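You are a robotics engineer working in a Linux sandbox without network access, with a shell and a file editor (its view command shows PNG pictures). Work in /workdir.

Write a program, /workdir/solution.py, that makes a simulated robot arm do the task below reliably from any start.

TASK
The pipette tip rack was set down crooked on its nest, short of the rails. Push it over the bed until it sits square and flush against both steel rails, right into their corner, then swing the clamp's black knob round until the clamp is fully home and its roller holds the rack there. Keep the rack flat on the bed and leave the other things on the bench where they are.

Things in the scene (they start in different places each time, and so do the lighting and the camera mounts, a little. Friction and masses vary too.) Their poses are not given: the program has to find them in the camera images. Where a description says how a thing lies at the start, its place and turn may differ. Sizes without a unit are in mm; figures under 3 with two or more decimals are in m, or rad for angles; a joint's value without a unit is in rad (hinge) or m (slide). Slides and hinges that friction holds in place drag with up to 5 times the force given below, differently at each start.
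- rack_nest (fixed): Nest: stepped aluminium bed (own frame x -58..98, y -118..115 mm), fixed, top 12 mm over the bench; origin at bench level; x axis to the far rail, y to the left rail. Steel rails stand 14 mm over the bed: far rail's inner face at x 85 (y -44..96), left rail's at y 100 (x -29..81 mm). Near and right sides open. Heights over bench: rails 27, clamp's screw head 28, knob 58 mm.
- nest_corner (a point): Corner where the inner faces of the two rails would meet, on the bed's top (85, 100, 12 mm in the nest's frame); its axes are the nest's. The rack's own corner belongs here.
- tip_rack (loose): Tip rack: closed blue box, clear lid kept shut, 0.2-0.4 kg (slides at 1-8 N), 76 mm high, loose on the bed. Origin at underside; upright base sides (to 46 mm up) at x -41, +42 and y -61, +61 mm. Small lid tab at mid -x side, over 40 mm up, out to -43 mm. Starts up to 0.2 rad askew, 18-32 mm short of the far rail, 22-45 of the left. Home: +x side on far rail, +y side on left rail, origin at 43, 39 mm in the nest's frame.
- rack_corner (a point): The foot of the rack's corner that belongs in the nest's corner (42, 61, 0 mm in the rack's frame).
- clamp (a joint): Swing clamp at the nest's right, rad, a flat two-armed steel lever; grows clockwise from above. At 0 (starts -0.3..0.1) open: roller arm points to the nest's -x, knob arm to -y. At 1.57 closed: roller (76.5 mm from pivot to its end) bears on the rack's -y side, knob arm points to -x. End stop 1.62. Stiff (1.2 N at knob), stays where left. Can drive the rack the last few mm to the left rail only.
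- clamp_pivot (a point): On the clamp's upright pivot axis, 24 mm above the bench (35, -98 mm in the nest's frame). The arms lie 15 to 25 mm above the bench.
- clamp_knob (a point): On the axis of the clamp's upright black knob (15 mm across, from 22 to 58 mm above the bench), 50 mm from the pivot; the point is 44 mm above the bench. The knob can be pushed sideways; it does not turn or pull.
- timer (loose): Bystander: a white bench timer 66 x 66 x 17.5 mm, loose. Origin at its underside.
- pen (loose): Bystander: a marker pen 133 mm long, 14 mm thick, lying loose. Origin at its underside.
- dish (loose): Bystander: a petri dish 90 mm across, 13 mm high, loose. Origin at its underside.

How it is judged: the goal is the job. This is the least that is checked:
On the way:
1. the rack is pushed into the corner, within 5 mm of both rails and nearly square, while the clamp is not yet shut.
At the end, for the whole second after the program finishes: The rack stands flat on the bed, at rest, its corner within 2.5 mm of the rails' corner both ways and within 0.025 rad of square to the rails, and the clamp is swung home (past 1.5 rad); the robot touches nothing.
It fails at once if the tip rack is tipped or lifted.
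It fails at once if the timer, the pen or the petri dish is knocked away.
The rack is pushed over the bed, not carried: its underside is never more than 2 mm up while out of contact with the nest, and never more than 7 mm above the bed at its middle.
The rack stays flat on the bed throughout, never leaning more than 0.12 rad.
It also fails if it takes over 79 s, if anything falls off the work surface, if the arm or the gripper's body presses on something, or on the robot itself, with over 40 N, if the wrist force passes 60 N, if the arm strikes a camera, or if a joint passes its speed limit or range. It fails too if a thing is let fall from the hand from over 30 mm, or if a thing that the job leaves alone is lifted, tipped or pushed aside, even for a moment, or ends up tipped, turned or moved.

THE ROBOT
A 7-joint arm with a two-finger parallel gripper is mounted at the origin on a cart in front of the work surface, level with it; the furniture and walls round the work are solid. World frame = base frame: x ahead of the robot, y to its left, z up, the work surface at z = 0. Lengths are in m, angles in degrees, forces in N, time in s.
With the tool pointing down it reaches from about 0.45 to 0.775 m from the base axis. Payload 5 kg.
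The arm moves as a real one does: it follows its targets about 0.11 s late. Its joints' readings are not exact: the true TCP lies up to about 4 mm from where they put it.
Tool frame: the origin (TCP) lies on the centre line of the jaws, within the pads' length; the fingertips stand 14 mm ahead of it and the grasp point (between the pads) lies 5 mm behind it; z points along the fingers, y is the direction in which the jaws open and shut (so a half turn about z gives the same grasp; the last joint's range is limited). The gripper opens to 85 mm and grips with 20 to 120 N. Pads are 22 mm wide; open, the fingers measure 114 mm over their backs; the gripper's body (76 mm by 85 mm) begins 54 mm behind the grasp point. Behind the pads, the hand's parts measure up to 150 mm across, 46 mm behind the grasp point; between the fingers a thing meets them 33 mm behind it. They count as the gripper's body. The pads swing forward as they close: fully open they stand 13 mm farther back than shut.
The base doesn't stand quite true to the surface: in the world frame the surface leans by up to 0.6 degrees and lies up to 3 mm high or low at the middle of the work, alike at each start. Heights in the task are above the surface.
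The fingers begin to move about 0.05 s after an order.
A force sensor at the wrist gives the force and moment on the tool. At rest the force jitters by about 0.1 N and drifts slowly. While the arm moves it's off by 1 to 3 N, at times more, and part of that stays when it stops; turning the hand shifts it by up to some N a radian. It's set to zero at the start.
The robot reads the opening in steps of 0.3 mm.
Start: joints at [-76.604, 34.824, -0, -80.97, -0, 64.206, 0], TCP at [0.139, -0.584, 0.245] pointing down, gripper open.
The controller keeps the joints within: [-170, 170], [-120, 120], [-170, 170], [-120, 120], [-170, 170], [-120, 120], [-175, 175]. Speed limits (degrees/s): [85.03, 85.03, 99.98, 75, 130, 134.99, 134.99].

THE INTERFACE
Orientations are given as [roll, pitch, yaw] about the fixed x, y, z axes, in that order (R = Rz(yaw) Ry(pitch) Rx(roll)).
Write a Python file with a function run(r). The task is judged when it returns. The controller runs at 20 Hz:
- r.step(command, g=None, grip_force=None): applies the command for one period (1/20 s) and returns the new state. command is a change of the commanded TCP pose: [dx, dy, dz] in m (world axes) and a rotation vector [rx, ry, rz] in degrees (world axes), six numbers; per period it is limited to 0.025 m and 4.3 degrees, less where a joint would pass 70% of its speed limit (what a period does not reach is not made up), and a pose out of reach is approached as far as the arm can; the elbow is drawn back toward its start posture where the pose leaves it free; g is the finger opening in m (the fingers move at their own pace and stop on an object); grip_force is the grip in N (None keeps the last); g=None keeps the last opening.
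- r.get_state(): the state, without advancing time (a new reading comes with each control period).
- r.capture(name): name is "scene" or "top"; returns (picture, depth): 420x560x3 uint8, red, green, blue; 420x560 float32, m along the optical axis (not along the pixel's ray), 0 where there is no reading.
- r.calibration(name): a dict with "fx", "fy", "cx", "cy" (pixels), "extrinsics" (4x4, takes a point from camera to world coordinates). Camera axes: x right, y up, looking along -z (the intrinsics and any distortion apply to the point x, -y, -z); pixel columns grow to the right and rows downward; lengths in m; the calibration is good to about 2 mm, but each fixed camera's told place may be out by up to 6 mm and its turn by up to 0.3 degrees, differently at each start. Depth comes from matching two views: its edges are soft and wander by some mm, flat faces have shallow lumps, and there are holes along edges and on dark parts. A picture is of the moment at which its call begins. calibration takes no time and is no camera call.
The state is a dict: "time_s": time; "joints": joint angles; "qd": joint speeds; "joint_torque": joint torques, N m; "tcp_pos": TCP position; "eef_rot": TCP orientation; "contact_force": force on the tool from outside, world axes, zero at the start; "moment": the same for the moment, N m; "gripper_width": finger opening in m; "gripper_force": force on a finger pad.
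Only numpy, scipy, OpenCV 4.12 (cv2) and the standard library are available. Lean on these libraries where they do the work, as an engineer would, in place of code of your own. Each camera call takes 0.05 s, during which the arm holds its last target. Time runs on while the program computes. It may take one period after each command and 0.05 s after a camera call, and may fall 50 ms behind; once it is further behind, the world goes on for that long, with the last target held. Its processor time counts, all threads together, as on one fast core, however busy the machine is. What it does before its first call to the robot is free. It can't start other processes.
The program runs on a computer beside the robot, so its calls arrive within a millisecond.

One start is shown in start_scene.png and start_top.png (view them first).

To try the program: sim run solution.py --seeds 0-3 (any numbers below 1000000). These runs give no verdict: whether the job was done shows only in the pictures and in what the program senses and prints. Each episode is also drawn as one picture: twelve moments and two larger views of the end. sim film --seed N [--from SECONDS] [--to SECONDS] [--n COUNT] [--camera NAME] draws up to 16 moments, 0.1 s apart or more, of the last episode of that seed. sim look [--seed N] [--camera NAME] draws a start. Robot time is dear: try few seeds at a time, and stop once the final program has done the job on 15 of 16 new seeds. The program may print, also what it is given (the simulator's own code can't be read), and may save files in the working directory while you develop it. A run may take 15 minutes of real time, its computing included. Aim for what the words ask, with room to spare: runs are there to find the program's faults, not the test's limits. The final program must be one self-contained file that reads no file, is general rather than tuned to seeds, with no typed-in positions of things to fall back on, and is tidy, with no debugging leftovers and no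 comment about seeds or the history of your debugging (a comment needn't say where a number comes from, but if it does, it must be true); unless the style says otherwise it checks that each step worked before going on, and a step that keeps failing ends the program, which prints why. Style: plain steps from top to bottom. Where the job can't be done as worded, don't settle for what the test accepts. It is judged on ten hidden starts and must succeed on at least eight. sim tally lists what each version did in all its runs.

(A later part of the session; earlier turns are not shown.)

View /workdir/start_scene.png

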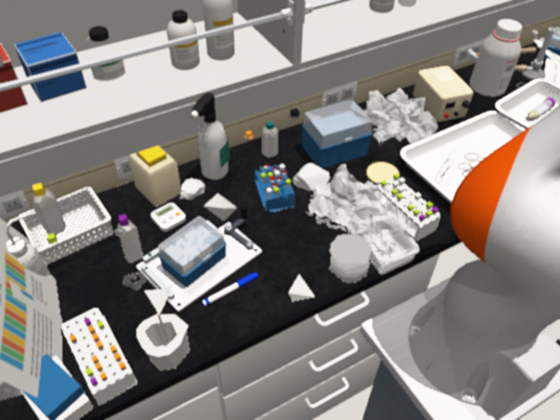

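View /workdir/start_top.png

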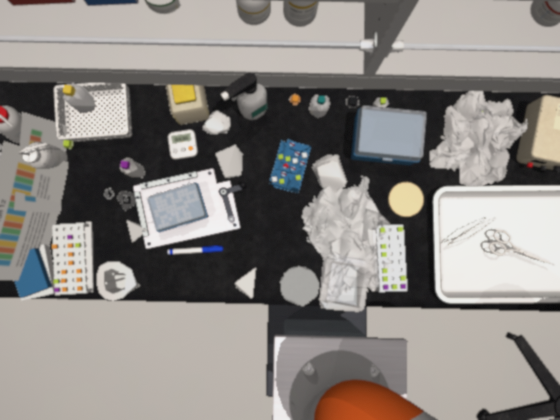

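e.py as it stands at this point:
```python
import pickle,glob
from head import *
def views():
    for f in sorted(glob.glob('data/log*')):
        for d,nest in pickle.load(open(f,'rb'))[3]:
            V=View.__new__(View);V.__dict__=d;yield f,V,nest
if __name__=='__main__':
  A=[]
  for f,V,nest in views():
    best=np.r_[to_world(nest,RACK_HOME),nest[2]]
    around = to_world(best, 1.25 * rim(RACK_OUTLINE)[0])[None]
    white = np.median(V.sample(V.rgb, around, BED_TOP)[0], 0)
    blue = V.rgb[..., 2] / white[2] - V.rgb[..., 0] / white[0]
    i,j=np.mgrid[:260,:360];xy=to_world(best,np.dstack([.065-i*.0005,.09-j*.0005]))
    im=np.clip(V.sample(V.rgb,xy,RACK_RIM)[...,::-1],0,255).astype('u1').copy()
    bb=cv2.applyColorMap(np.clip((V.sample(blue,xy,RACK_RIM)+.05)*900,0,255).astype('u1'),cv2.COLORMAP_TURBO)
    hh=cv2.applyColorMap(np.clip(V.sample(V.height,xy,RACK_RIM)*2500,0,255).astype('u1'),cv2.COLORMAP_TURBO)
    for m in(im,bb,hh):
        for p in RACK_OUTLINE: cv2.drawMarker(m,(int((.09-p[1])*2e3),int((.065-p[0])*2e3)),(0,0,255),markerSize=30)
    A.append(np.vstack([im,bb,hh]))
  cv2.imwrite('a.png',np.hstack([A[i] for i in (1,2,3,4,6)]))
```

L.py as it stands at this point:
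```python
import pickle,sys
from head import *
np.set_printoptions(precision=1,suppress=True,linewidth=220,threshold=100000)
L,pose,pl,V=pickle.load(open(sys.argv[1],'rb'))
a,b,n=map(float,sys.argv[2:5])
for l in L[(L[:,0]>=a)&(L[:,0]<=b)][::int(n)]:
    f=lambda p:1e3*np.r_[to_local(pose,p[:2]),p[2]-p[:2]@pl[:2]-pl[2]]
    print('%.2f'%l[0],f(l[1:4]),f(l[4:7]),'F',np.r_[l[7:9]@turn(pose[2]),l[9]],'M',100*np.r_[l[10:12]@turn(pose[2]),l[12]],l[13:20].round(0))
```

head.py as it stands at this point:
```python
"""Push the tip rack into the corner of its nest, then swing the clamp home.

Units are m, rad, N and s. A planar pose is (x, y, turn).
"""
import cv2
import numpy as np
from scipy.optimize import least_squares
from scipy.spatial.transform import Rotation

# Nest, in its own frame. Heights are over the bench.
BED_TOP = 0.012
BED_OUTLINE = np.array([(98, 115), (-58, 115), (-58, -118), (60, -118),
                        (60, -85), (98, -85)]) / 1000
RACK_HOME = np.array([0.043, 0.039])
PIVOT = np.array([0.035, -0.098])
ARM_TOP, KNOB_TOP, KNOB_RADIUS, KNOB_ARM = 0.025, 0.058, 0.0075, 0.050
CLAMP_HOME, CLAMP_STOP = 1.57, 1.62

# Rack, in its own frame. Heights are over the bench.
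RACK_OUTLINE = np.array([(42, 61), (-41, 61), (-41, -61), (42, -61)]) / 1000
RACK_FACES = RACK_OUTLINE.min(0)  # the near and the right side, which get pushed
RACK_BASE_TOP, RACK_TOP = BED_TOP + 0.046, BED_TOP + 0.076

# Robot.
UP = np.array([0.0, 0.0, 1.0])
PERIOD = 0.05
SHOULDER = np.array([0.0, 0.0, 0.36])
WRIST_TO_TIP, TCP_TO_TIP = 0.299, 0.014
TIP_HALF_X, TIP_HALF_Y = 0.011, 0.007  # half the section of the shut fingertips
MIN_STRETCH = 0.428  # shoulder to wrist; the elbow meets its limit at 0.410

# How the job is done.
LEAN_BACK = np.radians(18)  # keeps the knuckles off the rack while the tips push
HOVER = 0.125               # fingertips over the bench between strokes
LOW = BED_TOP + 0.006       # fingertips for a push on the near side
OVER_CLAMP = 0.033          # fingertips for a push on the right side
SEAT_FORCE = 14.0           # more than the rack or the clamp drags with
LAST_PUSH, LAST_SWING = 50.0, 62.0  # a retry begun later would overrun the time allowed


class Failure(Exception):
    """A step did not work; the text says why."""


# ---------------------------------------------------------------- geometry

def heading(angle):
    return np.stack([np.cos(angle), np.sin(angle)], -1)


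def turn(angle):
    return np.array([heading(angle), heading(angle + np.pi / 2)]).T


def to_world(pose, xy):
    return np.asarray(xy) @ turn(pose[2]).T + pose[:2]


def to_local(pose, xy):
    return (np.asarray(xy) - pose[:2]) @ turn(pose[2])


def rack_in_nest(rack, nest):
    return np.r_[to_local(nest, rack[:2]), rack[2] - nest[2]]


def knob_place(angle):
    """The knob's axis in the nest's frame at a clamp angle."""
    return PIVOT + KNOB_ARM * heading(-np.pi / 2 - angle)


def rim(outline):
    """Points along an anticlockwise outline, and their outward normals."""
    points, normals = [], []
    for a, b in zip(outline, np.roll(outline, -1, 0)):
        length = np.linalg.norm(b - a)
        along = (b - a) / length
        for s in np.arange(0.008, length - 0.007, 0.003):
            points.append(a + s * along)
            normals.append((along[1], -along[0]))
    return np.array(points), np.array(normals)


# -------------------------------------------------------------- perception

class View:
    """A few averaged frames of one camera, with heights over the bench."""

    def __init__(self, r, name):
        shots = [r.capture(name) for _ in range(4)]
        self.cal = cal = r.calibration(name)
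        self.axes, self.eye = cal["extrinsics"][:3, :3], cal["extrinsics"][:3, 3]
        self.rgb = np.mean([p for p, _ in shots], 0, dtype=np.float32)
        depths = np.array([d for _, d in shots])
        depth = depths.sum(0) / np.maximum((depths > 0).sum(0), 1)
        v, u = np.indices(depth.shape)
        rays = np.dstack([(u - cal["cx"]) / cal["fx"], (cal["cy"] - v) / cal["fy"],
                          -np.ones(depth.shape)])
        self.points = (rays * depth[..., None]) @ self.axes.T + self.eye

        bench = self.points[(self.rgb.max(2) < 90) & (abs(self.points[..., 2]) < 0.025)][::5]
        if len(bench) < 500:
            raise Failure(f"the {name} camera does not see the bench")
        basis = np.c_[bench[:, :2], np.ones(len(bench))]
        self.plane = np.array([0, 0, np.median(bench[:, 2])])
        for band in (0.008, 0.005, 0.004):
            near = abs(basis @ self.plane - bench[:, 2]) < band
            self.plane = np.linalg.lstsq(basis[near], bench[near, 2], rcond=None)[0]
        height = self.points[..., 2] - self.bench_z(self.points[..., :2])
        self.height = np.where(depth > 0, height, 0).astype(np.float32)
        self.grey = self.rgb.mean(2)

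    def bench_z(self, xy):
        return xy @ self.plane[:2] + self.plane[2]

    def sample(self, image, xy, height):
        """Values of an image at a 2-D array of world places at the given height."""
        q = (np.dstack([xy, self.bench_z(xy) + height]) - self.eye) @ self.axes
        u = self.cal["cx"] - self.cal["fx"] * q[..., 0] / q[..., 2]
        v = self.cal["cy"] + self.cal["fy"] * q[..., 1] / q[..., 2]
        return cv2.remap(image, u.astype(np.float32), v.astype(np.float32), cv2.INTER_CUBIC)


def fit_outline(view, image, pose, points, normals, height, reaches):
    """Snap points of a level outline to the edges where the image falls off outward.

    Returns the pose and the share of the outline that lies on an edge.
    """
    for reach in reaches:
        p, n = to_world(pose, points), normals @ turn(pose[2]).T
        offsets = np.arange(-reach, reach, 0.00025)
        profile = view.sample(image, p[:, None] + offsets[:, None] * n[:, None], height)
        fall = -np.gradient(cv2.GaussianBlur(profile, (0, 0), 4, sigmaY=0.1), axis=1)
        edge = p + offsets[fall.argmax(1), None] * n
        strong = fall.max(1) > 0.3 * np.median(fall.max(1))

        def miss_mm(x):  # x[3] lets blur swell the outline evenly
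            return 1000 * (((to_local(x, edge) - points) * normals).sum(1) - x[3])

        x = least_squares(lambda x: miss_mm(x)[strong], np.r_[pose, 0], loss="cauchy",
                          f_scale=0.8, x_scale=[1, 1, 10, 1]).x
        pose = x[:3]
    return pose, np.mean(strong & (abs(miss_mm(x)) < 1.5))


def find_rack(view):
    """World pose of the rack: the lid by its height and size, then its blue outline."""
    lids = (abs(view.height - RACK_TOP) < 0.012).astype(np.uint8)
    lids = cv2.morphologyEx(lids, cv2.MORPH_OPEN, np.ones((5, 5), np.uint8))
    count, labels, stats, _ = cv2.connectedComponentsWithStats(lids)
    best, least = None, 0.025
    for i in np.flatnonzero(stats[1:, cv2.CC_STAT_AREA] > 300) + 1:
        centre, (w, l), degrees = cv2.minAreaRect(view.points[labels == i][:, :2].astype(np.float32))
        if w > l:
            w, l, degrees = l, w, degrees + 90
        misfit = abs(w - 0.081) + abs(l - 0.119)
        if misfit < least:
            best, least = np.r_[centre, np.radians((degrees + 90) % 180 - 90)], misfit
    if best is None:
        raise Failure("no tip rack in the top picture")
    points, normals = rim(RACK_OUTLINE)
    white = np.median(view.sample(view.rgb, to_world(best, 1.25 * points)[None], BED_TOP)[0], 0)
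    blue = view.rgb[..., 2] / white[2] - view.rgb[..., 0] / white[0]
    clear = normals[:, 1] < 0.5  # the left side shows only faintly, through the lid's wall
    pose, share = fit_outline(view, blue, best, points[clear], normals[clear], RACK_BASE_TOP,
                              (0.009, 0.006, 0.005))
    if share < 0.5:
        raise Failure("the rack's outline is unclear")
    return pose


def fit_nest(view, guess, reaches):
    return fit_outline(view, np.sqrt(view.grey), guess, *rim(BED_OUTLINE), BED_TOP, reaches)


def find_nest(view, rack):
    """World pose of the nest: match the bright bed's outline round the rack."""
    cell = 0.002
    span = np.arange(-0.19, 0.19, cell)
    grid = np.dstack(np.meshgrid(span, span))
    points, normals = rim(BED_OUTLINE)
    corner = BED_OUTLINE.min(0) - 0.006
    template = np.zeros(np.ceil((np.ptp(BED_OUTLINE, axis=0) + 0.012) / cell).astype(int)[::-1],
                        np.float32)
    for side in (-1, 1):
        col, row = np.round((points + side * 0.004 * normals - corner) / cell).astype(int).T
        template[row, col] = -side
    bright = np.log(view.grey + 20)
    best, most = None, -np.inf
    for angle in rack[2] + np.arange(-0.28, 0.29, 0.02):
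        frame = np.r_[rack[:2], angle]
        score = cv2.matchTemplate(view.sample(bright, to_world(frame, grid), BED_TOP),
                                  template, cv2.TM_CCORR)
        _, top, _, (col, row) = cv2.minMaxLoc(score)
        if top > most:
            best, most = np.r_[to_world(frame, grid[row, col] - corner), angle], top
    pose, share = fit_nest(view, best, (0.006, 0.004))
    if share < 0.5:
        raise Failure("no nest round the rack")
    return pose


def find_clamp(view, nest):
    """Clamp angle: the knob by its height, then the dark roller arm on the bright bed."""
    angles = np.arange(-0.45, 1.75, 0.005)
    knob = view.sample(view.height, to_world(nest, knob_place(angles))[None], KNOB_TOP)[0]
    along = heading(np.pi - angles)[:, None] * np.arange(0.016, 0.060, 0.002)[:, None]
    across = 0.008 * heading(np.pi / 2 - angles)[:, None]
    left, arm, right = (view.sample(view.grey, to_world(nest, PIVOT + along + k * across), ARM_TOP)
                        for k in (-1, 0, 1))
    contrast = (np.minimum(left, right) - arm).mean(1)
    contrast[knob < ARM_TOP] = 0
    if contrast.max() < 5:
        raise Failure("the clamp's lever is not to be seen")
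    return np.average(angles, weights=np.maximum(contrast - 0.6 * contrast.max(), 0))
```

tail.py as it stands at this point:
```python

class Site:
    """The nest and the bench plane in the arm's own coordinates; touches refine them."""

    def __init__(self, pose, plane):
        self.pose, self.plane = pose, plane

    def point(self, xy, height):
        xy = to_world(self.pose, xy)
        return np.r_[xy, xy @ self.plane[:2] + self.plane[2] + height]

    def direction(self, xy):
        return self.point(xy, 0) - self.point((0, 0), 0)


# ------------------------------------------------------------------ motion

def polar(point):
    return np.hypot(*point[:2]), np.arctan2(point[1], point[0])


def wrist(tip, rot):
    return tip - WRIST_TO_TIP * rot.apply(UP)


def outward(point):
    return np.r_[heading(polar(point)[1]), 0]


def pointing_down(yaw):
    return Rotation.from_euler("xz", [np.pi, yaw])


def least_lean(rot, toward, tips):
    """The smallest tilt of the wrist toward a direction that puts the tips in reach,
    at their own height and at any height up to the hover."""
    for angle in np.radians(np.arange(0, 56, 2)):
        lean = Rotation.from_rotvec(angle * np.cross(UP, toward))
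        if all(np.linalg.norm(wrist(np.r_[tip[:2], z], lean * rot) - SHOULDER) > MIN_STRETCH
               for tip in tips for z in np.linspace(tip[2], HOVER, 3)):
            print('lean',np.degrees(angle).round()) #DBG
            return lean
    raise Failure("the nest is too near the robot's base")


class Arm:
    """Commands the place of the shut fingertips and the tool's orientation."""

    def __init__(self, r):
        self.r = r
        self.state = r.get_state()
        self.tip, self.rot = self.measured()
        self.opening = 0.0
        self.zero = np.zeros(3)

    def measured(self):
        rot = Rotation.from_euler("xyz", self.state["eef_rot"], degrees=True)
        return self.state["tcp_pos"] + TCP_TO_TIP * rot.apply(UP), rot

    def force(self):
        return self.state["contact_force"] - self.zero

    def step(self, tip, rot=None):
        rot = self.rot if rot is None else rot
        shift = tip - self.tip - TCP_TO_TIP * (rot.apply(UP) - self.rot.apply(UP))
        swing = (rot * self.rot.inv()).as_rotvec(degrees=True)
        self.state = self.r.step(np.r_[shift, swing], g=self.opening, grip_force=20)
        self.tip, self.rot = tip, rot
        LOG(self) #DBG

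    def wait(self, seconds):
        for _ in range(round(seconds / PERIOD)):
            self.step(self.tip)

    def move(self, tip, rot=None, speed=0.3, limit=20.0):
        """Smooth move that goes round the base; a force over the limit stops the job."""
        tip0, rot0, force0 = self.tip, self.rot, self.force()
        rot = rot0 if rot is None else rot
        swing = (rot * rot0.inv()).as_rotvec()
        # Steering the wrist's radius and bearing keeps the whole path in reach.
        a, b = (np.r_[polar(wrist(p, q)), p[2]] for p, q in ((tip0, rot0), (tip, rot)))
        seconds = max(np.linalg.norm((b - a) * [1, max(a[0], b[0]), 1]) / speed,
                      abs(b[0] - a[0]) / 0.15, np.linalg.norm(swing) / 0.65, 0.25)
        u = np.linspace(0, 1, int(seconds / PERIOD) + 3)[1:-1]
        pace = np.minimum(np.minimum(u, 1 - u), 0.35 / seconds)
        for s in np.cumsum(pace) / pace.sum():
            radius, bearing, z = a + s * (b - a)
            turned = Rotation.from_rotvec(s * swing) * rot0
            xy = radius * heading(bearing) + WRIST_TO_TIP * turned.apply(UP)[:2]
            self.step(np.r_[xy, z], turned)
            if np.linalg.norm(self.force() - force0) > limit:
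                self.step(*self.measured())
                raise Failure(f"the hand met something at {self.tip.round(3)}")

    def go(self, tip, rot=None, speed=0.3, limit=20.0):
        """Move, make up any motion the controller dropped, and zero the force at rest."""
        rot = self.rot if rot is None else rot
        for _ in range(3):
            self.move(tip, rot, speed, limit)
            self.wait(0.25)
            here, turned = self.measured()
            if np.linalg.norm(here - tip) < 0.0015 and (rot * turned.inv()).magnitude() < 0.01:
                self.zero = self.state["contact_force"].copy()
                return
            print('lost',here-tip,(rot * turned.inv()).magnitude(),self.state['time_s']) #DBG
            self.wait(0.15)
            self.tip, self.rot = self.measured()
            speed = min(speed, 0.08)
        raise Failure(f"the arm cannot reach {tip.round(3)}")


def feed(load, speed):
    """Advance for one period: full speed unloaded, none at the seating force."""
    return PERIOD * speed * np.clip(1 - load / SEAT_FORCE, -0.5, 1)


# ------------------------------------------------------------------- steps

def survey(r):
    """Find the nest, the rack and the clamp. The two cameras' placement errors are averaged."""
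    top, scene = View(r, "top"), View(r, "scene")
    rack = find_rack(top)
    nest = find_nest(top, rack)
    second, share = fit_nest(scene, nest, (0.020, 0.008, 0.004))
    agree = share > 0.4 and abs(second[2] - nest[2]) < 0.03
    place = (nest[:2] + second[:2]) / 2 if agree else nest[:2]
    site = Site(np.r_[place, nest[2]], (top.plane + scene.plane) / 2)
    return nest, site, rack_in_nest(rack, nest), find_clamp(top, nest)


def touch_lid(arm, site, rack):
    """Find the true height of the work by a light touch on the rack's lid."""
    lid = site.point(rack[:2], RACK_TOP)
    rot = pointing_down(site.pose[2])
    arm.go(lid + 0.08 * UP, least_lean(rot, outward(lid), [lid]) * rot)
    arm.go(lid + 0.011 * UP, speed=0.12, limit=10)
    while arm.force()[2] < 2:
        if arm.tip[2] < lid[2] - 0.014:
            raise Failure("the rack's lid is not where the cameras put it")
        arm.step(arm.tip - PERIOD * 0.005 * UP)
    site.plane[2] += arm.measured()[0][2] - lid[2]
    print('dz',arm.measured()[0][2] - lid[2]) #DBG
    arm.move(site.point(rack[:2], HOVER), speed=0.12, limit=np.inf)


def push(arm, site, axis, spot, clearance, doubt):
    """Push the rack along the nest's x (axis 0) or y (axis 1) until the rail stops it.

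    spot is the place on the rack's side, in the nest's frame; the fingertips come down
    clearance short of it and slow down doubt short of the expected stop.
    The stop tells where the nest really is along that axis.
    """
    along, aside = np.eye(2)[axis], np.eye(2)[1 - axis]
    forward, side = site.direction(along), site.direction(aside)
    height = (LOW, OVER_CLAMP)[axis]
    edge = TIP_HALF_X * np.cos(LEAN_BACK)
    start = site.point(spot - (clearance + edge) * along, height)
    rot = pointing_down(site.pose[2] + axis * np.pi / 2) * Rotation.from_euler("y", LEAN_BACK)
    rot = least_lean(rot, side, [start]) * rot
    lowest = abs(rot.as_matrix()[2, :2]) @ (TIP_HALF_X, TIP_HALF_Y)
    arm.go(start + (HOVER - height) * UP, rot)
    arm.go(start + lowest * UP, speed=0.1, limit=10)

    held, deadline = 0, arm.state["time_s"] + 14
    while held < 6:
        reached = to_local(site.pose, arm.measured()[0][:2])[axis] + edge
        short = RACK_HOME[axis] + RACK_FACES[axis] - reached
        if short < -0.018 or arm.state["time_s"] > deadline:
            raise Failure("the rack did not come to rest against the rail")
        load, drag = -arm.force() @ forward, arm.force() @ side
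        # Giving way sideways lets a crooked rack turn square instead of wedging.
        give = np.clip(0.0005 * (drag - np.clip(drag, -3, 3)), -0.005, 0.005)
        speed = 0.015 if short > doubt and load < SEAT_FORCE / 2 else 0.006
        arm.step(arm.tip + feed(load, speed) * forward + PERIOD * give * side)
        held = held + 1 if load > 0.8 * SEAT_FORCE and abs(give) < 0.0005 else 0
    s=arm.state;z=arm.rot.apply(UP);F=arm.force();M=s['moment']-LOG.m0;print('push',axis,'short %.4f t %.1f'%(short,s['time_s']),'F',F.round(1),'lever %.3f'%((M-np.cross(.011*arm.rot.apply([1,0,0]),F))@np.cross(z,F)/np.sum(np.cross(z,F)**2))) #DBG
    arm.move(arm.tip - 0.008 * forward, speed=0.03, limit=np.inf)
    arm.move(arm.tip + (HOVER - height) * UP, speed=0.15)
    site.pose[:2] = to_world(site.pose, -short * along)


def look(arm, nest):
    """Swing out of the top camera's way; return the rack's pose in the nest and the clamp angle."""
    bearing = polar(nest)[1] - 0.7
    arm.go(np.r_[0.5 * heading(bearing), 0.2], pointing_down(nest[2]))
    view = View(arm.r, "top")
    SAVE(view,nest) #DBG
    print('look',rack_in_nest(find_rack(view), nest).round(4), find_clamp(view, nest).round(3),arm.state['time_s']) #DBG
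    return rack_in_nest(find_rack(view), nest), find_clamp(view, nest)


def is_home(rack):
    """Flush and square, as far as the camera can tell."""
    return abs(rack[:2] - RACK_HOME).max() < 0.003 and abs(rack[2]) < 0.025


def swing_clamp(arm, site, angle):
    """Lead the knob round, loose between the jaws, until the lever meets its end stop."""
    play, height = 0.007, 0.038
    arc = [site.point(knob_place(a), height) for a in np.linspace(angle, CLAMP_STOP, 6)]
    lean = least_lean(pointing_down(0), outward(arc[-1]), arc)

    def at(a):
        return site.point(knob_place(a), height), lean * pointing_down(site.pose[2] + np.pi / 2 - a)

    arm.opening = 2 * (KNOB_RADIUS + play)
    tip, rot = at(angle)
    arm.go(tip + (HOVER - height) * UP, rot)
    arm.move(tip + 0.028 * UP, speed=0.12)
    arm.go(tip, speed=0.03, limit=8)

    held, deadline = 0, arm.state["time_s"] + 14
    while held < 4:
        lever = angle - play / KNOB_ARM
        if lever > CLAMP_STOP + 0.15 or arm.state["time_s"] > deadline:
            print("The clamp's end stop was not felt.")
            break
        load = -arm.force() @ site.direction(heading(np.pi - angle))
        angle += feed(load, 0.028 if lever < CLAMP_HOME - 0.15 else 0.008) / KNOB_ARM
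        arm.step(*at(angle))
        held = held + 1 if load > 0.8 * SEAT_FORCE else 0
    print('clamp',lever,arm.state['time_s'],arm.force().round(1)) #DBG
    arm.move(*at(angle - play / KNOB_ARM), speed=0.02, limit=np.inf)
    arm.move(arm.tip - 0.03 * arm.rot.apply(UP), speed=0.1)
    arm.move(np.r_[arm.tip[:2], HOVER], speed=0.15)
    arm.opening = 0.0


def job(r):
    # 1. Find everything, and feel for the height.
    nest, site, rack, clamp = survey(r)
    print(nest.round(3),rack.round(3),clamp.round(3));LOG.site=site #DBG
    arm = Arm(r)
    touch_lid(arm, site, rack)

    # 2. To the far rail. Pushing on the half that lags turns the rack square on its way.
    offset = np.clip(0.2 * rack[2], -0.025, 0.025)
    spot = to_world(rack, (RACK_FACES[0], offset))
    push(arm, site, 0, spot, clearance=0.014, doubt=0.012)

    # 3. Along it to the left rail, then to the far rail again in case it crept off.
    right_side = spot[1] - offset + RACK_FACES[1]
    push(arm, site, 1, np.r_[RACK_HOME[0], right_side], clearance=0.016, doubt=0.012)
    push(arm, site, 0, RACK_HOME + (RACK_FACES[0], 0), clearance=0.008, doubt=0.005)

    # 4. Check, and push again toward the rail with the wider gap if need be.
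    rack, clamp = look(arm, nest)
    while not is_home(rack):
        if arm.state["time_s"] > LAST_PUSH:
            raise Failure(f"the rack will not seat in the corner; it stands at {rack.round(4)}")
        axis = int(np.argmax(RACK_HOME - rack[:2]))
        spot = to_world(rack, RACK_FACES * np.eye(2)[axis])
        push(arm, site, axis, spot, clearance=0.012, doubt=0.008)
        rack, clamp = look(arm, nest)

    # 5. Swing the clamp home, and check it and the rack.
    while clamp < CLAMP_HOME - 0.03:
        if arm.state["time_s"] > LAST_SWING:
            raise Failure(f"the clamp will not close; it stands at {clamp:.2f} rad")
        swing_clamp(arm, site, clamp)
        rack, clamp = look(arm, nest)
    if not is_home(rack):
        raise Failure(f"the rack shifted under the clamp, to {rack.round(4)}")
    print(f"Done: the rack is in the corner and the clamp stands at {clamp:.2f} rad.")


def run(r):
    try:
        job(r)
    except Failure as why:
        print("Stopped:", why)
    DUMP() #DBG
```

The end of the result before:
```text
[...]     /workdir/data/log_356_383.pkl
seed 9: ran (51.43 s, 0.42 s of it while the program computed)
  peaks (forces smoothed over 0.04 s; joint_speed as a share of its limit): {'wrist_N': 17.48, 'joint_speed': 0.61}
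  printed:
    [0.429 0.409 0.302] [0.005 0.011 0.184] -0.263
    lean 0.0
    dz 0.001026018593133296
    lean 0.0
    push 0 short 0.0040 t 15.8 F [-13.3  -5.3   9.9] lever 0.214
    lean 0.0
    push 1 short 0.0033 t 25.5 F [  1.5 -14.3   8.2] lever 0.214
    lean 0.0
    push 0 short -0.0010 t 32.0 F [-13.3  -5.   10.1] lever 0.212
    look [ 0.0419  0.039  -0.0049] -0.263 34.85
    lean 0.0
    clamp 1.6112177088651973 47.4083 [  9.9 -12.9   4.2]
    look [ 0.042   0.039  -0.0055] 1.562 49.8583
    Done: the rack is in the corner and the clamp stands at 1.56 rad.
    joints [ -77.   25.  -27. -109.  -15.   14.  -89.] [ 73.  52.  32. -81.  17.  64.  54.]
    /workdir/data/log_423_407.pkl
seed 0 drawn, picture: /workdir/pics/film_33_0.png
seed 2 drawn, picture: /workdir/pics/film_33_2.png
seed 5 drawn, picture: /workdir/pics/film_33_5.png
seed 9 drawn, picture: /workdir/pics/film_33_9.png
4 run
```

```bash
cd /workdir; cat > e4.py <<'E'
from e import *
A=[]
for f,V,nest in views():
    c=find_clamp(V,nest)
    if c<1: continue
    i,j=np.mgrid[:440,:460];xy=to_world(nest,np.dstack([.075-i*.00025,-.01-j*.00025]))
    im=np.clip(V.sample(V.rgb,xy,ARM_TOP)[...,::-1],0,255).astype('u1').copy()
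    px=lambda p:np.round(np.stack([-.01-p[...,1],.075-p[...,0]],-1)*4e3).astype('i4')
    cv2.polylines(im,[px(np.array([knob_place(1.62),PIVOT,PIVOT+.0765*heading(np.pi-1.62)]))],False,(0,255,0))
    cv2.putText(im,f[9:]+' %.3f'%c,(5,20),0,.6,(0,0,255));A.append(im)
A+=[0*im]*8
cv2.imwrite('a.png',np.vstack([np.hstack(A[:4]),np.hstack(A[4:8])]))
E
python3 e4.py; python3 L.py data/log_423_407.pkl 46 48.5 2
```

View /workdir/a.png

View /workdir/pics/film_33_9.png

```text
46.01 [-14.9 -95.5  38. ] [-14.8 -96.3  38. ] F [ 2.6 -4.6  3.5] M [-107.1  -23.     1.8] [ 43.  45. -10. -98.  11.  38.  12.]
46.11 [-14.9 -94.9  38. ] [-14.7 -95.8  38.1] F [ 2.6 -4.6  3.2] M [-106.5  -25.     1.5] [ 43.  45. -10. -98.  11.  38.  12.]
46.21 [-14.9 -94.4  38. ] [-14.7 -95.2  38. ] F [ 2.8 -4.1  3.1] M [-106.3  -27.7    1.9] [ 42.  45. -10. -98.  11.  38.  13.]
46.31 [-14.8 -93.8  38. ] [-14.6 -94.7  38.1] F [ 2.7 -4.5  3.2] M [-114.4  -30.5    2. ] [ 42.  45.  -9. -98.  11.  38.  14.]
46.41 [-14.8 -93.3  38. ] [-14.6 -94.1  38.1] F [ 3.  -4.8  3. ] M [-115.5  -33.1    2. ] [ 42.  45.  -9. -98.  11.  38.  15.]
46.51 [-14.7 -92.7  38. ] [-14.5 -93.6  38.1] F [ 3.2 -4.5  3.1] M [-115.6  -35.     2.2] [ 42.  45.  -9. -98.  10.  38.  16.]
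46.61 [-14.7 -92.2  38. ] [-14.5 -93.1  38.1] F [ 3.3 -4.6  3.2] M [-113.4  -37.1    2.7] [ 42.  45.  -9. -98.  10.  38.  17.]
46.71 [-14.6 -91.6  38. ] [-14.4 -92.5  38.1] F [ 3.4 -4.7  3.2] M [-112.1  -39.7    3.4] [ 42.  45.  -9. -98.  10.  38.  17.]
46.81 [-14.5 -91.   38. ] [-14.3 -91.9  38.1] F [ 3.6 -4.4  2.6] M [-108.3  -41.1    3.5] [ 42.  45.  -9. -98.  10.  38.  18.]
46.91 [-14.4 -90.5  38. ] [-14.2 -91.4  38.1] F [ 3.4 -4.3  2.8] M [-104.7  -42.8    3. ] [ 42.  45.  -8. -98.  10.  38.  19.]
47.01 [-14.3 -89.9  38. ] [-14.1 -90.8  38.1] F [ 3.6 -4.4  2.5] M [-104.3  -45.3    3.4] [ 42.  45.  -8. -98.  10.  38.  20.]
47.11 [-14.3 -89.4  38. ] [-14.  -90.4  38.1] F [ 4.8 -9.6  3.6] M [-213.3  -63.     6.6] [ 42.  45.  -8. -98.  10.  38.  21.]
47.21 [-14.2 -89.1  38. ] [-13.9 -90.2  38.1] F [  5.3 -13.    4.2] M [-285.8  -71.7    8.8] [ 42.  45.  -8. -98.   9.  38.  21.]
47.31 [-14.2 -89.   38. ] [-13.8 -90.2  38. ] F [  5.5 -14.8   4.5] M [-321.1  -78.7   10.1] [ 42.  45.  -8. -98.   9.  38.  22.]
47.41 [-14.2 -89.   38. ] [-13.8 -90.2  38.1] F [  5.7 -15.3   4.2] M [-331.6  -84.2   12. ] [ 42.  45.  -8. -98.   9.  38.  22.]
47.51 [-14.3 -90.1  38. ] [-13.8 -90.3  38.1] F [  5.6 -13.5   4.1] M [-291.1  -76.1    9. ] [ 41.  45.  -7. -98.   9.  38.  22.]
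47.61 [-14.6 -92.5  38. ] [-14.  -90.8  38.1] F [ 3.1 -1.9  2.5] M [-61.6 -27.1   2.4] [ 41.  45.  -7. -98.   8.  38.  21.]
47.71 [-14.8 -94.9  38. ] [-14.6 -92.6  38. ] F [1.7 0.9 0. ] M [-1.4 -0.6 -1. ] [ 40.  45.  -6. -98.   7.  37.  19.]
47.81 [-15. -96.  38.] [-14.8 -94.8  38. ] F [ 1.6  0.2 -0. ] M [-2.2 -1.2 -1.2] [ 39.  45.  -5. -98.   6.  37.  17.]
47.91 [-15.  -96.   43.6] [-15.  -95.8  38.8] F [ 1.4  0.4 -1.8] M [-2.2 -1.7 -0.9] [ 39.  45.  -5. -98.   5.  37.  17.]
48.01 [-15.  -96.   56.8] [-15.1 -96.   44.8] F [ 1.8  0.7 -1.3] M [-1.4 -1.2 -1. ] [ 39.  44.  -5. -98.   5.  38.  17.]
48.11 [-15.  -96.   66.1] [-15.  -95.9  56.5] F [1.3 1.2 1. ] M [-0.7 -1.4 -1.3] [ 39.  43.  -4. -98.   5.  39.  17.]
48.21 [-15.  -96.   70.8] [-14.8 -95.9  65.3] F [1.5 1.  1.1] M [-1.5 -1.4 -1.1] [ 39.  42.  -4. -98.   5.  40.  17.]
48.31 [-15.  -96.   84.5] [-15.  -95.9  72. ] F [ 1.5  1.4 -2.2] M [-1.8 -0.7 -1.3] [ 39.  41.  -4. -98.   4.  41.  17.]
48.41 [-15.  -96.  106.6] [-15.1 -96.   86.4] F [ 1.1  0.4 -2.2] M [-0.6 -0.6 -1.3] [ 39.  40.  -4. -98.   4.  42.  17.]
```

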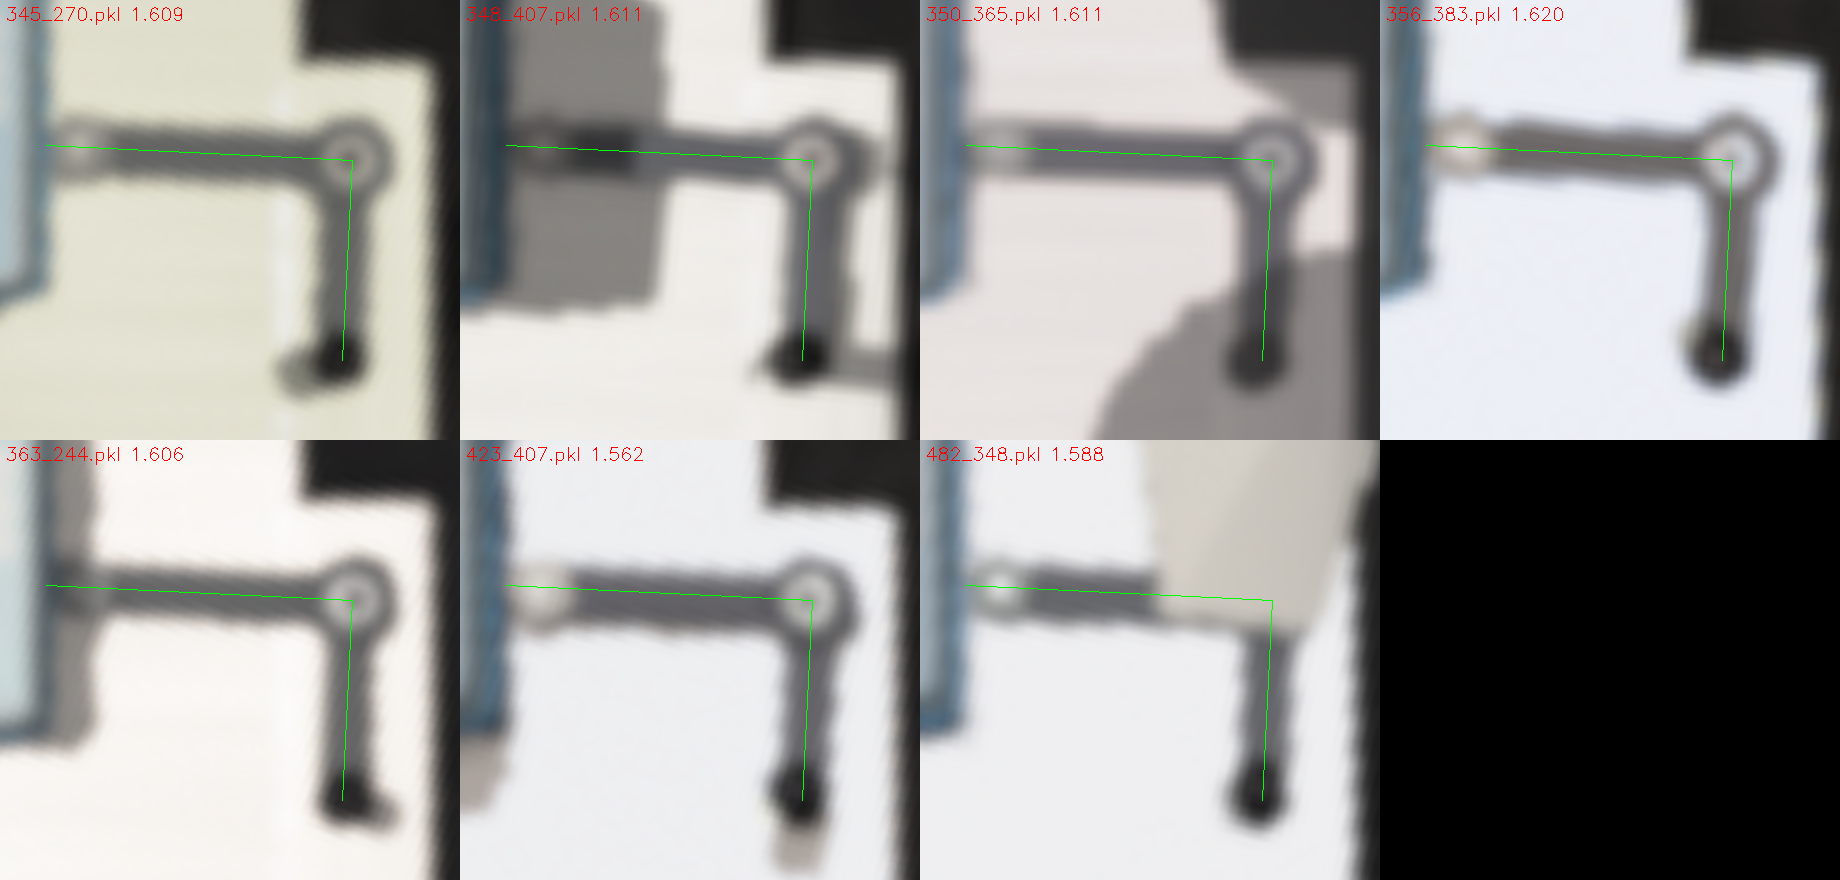

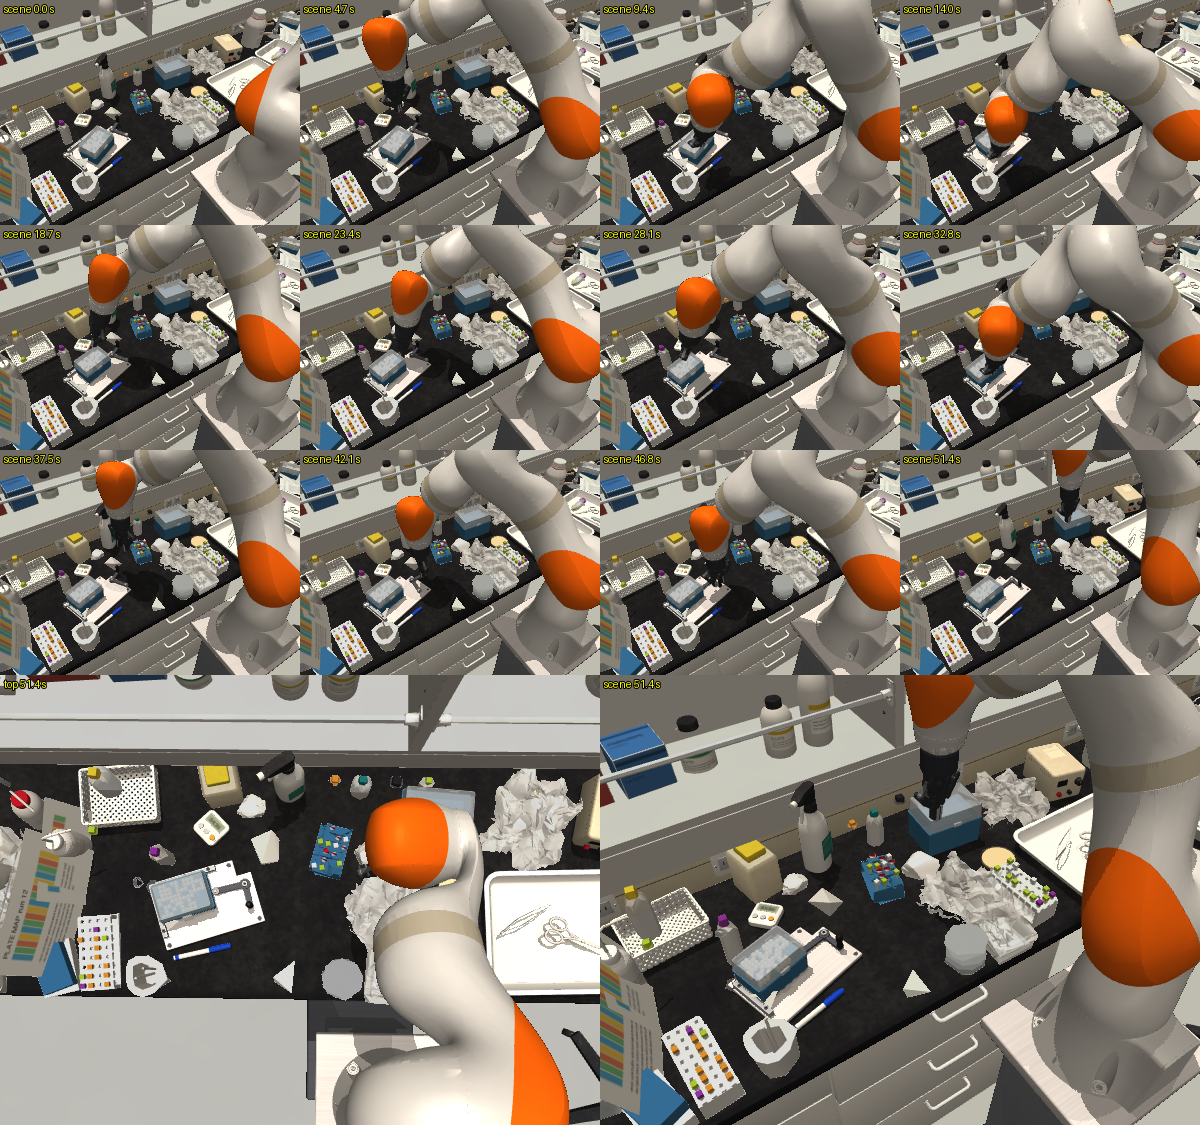

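```bash
cd /workdir; python3 - <<'E'
s=open('head.py').read()
s=s.replace('''        bench = self.points[(self.rgb.max(2) < 90) & (abs(self.points[..., 2]) < 0.025)][::5]
        if len(bench) < 500:
            raise Failure(f"the {name} camera does not see the bench")
''','''        self.grey = self.rgb.mean(2)
        level = abs(self.points[..., 2]) < 0.025
        if level.sum() < 5000:
            raise Failure(f"the {name} camera does not see the bench")
        bench = self.points[level & (self.grey <= np.median(self.grey[level]))][::5]
''').replace('''np.float32)
        self.grey = self.rgb.mean(2)

''','''np.float32)

''')
s=s.replace("contrast[knob < ARM_TOP] = 0","contrast[knob < ARM_TOP] *= 0.3")
s=s.replace('Clamp angle: the knob by its height, then the dark roller arm on the bright bed.','Clamp angle: the dark roller arm on the bright bed, with the knob standing to match.')
a=s.index('# How the job');b=s.index('class Failure')
s=s[:a]+'''# How the job is done.
LEAN_BACK = np.radians(18)  # keeps the knuckles off the rack while the tips push
HOVER = 0.125               # fingertips over the bench between strokes
NEAR_PUSH_HEIGHT = 0.022    # clears the bed and the flat things lying beside it
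RIGHT_PUSH_HEIGHT = 0.033   # clears the clamp's arms and screw head
SEAT_FORCE = 14.0           # more than the rack or the clamp drags with
LAST_PUSH = 50.0            # a push begun later would leave no time for the clamp
LAST_SWING = 62.0           # a swing begun later would overrun the time allowed


'''+s[b:]
t=open('tail.py').read()
t=t.replace("(LOW, OVER_CLAMP)","(NEAR_PUSH_HEIGHT, RIGHT_PUSH_HEIGHT)")
t=t.replace('''until the lever meets its end stop."""''','''until the lever stops.

    Returns whether that was its end stop.
    """''')
t=t.replace('''            print("The clamp's end stop was not felt.")
''','')
t=t.replace('''    arm.opening = 0.0


def job''','''    arm.opening = 0.0
    return held > 0 and lever > CLAMP_HOME - 0.02


def job''')
t=t.replace('''    # 5. Swing the clamp home, and check it and the rack.
    while clamp < CLAMP_HOME - 0.03:
''','''    # 5. Swing the clamp home. The felt stop is the fine check; shadows bias the camera's.
    at_stop = False
    while not (at_stop and clamp > CLAMP_HOME - 0.1):
''').replace("        swing_clamp(arm, site, clamp)","        at_stop = swing_clamp(arm, site, clamp)")
t=t.replace('''    print(f"Done: the rack is in the corner and the clamp stands at {clamp:.2f} rad.")
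''','''    gap = 1000 * (RACK_HOME - rack[:2])
    print(f"Done. By the camera: gaps {gap[0]:.1f} and {gap[1]:.1f} mm, "
          f"skew {rack[2]:.3f} rad, clamp {clamp:.2f} rad.")
''')
t=t.lstrip('\n');t='\n'+t
open('head.py','w').write(s);open('tail.py','w').write(t)
f=t.replace("    push(arm, site, 1, np.r_[RACK_HOME[0], right_side], clearance=0.016, doubt=0.012)\n    push(arm, site, 0, RACK_HOME + (RACK_FACES[0], 0), clearance=0.008, doubt=0.005)\n","")
f=f.replace("        if lever > CLAMP_STOP + 0.15","        if lever>1.0 and not hasattr(LOG,'once'):\n            LOG.once=1;break\n        if lever > CLAMP_STOP + 0.15")
open('fault.py','w').write(s+f+open('dbg.py').read())
E
python3 t.py | cut -c1-120; sim run fault.py --seeds 18
```

```text
0 [0.339 0.277 0.362] 0.92 rack [27.7 34.6] -0.037 clamp -0.051 scene [ 6.3 -7.4] -0.001 0.77 dz 4.3 -2.6 t 0.23
1 [0.365 0.245 0.375] 0.96 rack [18.8 29.3] 0.077 clamp -0.153 scene [-9.2  1.6] 0.002 0.66 dz 0.7 -1.3 t 0.21
2 [0.35  0.409 0.078] 0.92 rack [23.8 29.1] -0.175 clamp -0.260 scene [-8.4  6.7] 0.003 0.61 dz 7.3 -2.8 t 0.19
3 [0.427 0.373 0.24 ] 0.94 rack [31.  35.6] -0.134 clamp -0.019 scene [2.4 5.3] 0.004 0.64 dz 2.7 -0.2 t 0.18
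4 [0.354 0.385 0.121] 0.89 rack [17.5 20.4] 0.04 clamp -0.294 scene [1.2 0.6] 0.008 0.55 dz -7.7 2.6 t 0.21
5 [0.404 0.323 0.071] 0.99 rack [35.7 14.3] -0.016 clamp 0.041 scene [ 1.5 -1.1] 0.011 0.75 dz -6.2 -0.1 t 0.19
6 [0.429 0.409 0.302] 0.95 rack [37.6 28. ] 0.185 clamp -0.263 scene [-7.8  5. ] 0.005 0.63 dz 3.8 -2.1 t 0.19
7 [0.41  0.378 0.195] 0.93 rack [32.2 28.9] 0.191 clamp -0.235 scene [3.2 5.7] 0.001 0.61 dz 4.4 4.9 t 0.18
8 [0.365 0.381 0.309] 0.95 rack [19.6 34.7] -0.049 clamp -0.272 scene [ 4.7 -0.9] 0.002 0.60 dz 1.0 3.5 t 0.21
9 [0.405 0.347 0.126] 0.98 rack [27.9 24.1] 0.127 clamp 0.019 scene [-8.8  3.6] -0.004 0.73 dz 3.8 0.3 t 0.17
10 [0.369 0.417 0.06 ] 0.96 rack [30.  24.5] -0.152 clamp 0.028 scene [-1.7  0.5] 0.001 0.61 dz -1.3 0.1 t 0.16
11 [0.389 0.355 0.085] 0.98 rack [28.9 26.9] 0.119 clamp 0.052 scene [-1.   1.1] 0.001 0.71 dz 5.0 1.1 t 0.19
12 [0.482 0.352 0.257] 0.92 rack [20.4 35.4] 0.122 clamp -0.032 scene [-6.5 -3.5] 0.003 0.67 dz -1.5 4.7 t 0.19
13 [0.365 0.33  0.146] 0.98 rack [21.4 33.2] -0.013 clamp -0.158 scene [-6.6 -1.7] -0.001 0.72 dz 3.0 1.7 t 0.17
14 [0.352 0.353 0.336] 0.96 rack [23.4 32.1] 0.086 clamp -0.123 scene [ 2.2 -0.8] 0.001 0.68 dz 2.1 -0.1 t 0.17
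15 [0.372 0.427 0.17 ] 0.94 rack [24.7 34.4] 0.069 clamp -0.051 scene [-2.8 -4.8] -0.003 0.58 dz 5.1 -2.5 t 0.17
16 [0.399 0.374 0.302] 0.92 rack [26.4 28.9] -0.168 clamp -0.014 scene [6.2 7. ] 0.002 0.60 dz 1.4 -3.3 t 0.23
17 [0.368 0.386 0.17 ] 0.91 rack [25.8 39.8] 0.05 clamp -0.020 scene [11.1  5.7] 0.004 0.60 dz 1.9 2.0 t 0.20
18 [0.421 0.353 0.075] 0.98 rack [22.  46.8] -0.066 clamp -0.133 scene [-6.8 -5.7] -0.002 0.70 dz -6.5 1.1 t 0.18
19 [0.464 0.367 0.069] 0.92 rack [29.2 29. ] 0.022 clamp -0.184 scene [-10.6  -4.1] 0.006 0.68 dz -6.4 -3.7 t 0.20
20 [0.353 0.371 0.053] 0.96 rack [34.3 42.3] 0.253 clamp -0.050 scene [-3.4 -3.9] 0.002 0.58 dz 10.7 5.3 t 0.17
21 [0.37  0.28  0.204] 0.98 rack [27.9 23.5] -0.14 clamp -0.142 scene [-0.2  2. ] -0.002 0.74 dz 3.5 3.2 t 0.18
22 [0.345 0.358 0.082] 0.95 rack [22.8 25.1] -0.12 clamp -0.026 scene [-3.8  2.4] 0.004 0.68 dz -3.4 -3.0 t 0.18
23 [0.394 0.416 0.327] 0.98 rack [25.2 27.3] 0.039 clamp -0.168 scene [-5.2  3.8] 0.003 0.62 dz -0.7 -6.0 t 0.23
seed 18: ran (49.58 s, 0.38 s of it while the program computed)
  peaks (forces smoothed over 0.04 s; joint_speed as a share of its limit): {'wrist_N': 18.26, 'joint_speed': 0.68}
  printed:
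    [0.421 0.353 0.075] [ 0.021 -0.008 -0.066] -0.133
    lean 0.0
    dz 0.0045987196898466115
    lean 2.0
    push 0 short -0.0031 t 14.5 F [-14.6  -1.5  10.1] lever 0.214
    look [ 0.0415 -0.0058  0.0069] -0.133 17.1583
    lean 0.0
    push 1 short 0.0030 t 26.0 F [  0.  -14.3   6.7] lever 0.217
    look [0.0412 0.0363 0.0039] -0.133 29.6583
    lean 0.0
    clamp 1.0039742419305433 37.525 [-0.9 -5.3  2.2]
    look [0.0411 0.0361 0.0039] 0.991 39.725
    lean 0.0
    clamp 1.6130492401091916 45.6333 [  5.5 -15.1   1.7]
    look [0.0411 0.0361 0.0051] 1.608 47.9833
    Done. By the camera: gaps 1.9 and 2.9 mm, skew 0.005 rad, clamp 1.61 rad.
    joints [ -77.   25.  -17. -116.  -21.   14.  -82.] [ 62.  47.  25. -81.  15.  64.  67.]
    /workdir/data/log_421_347.pkl
seed 18 drawn, picture: /workdir/pics/film_34_18.png
1 run
```

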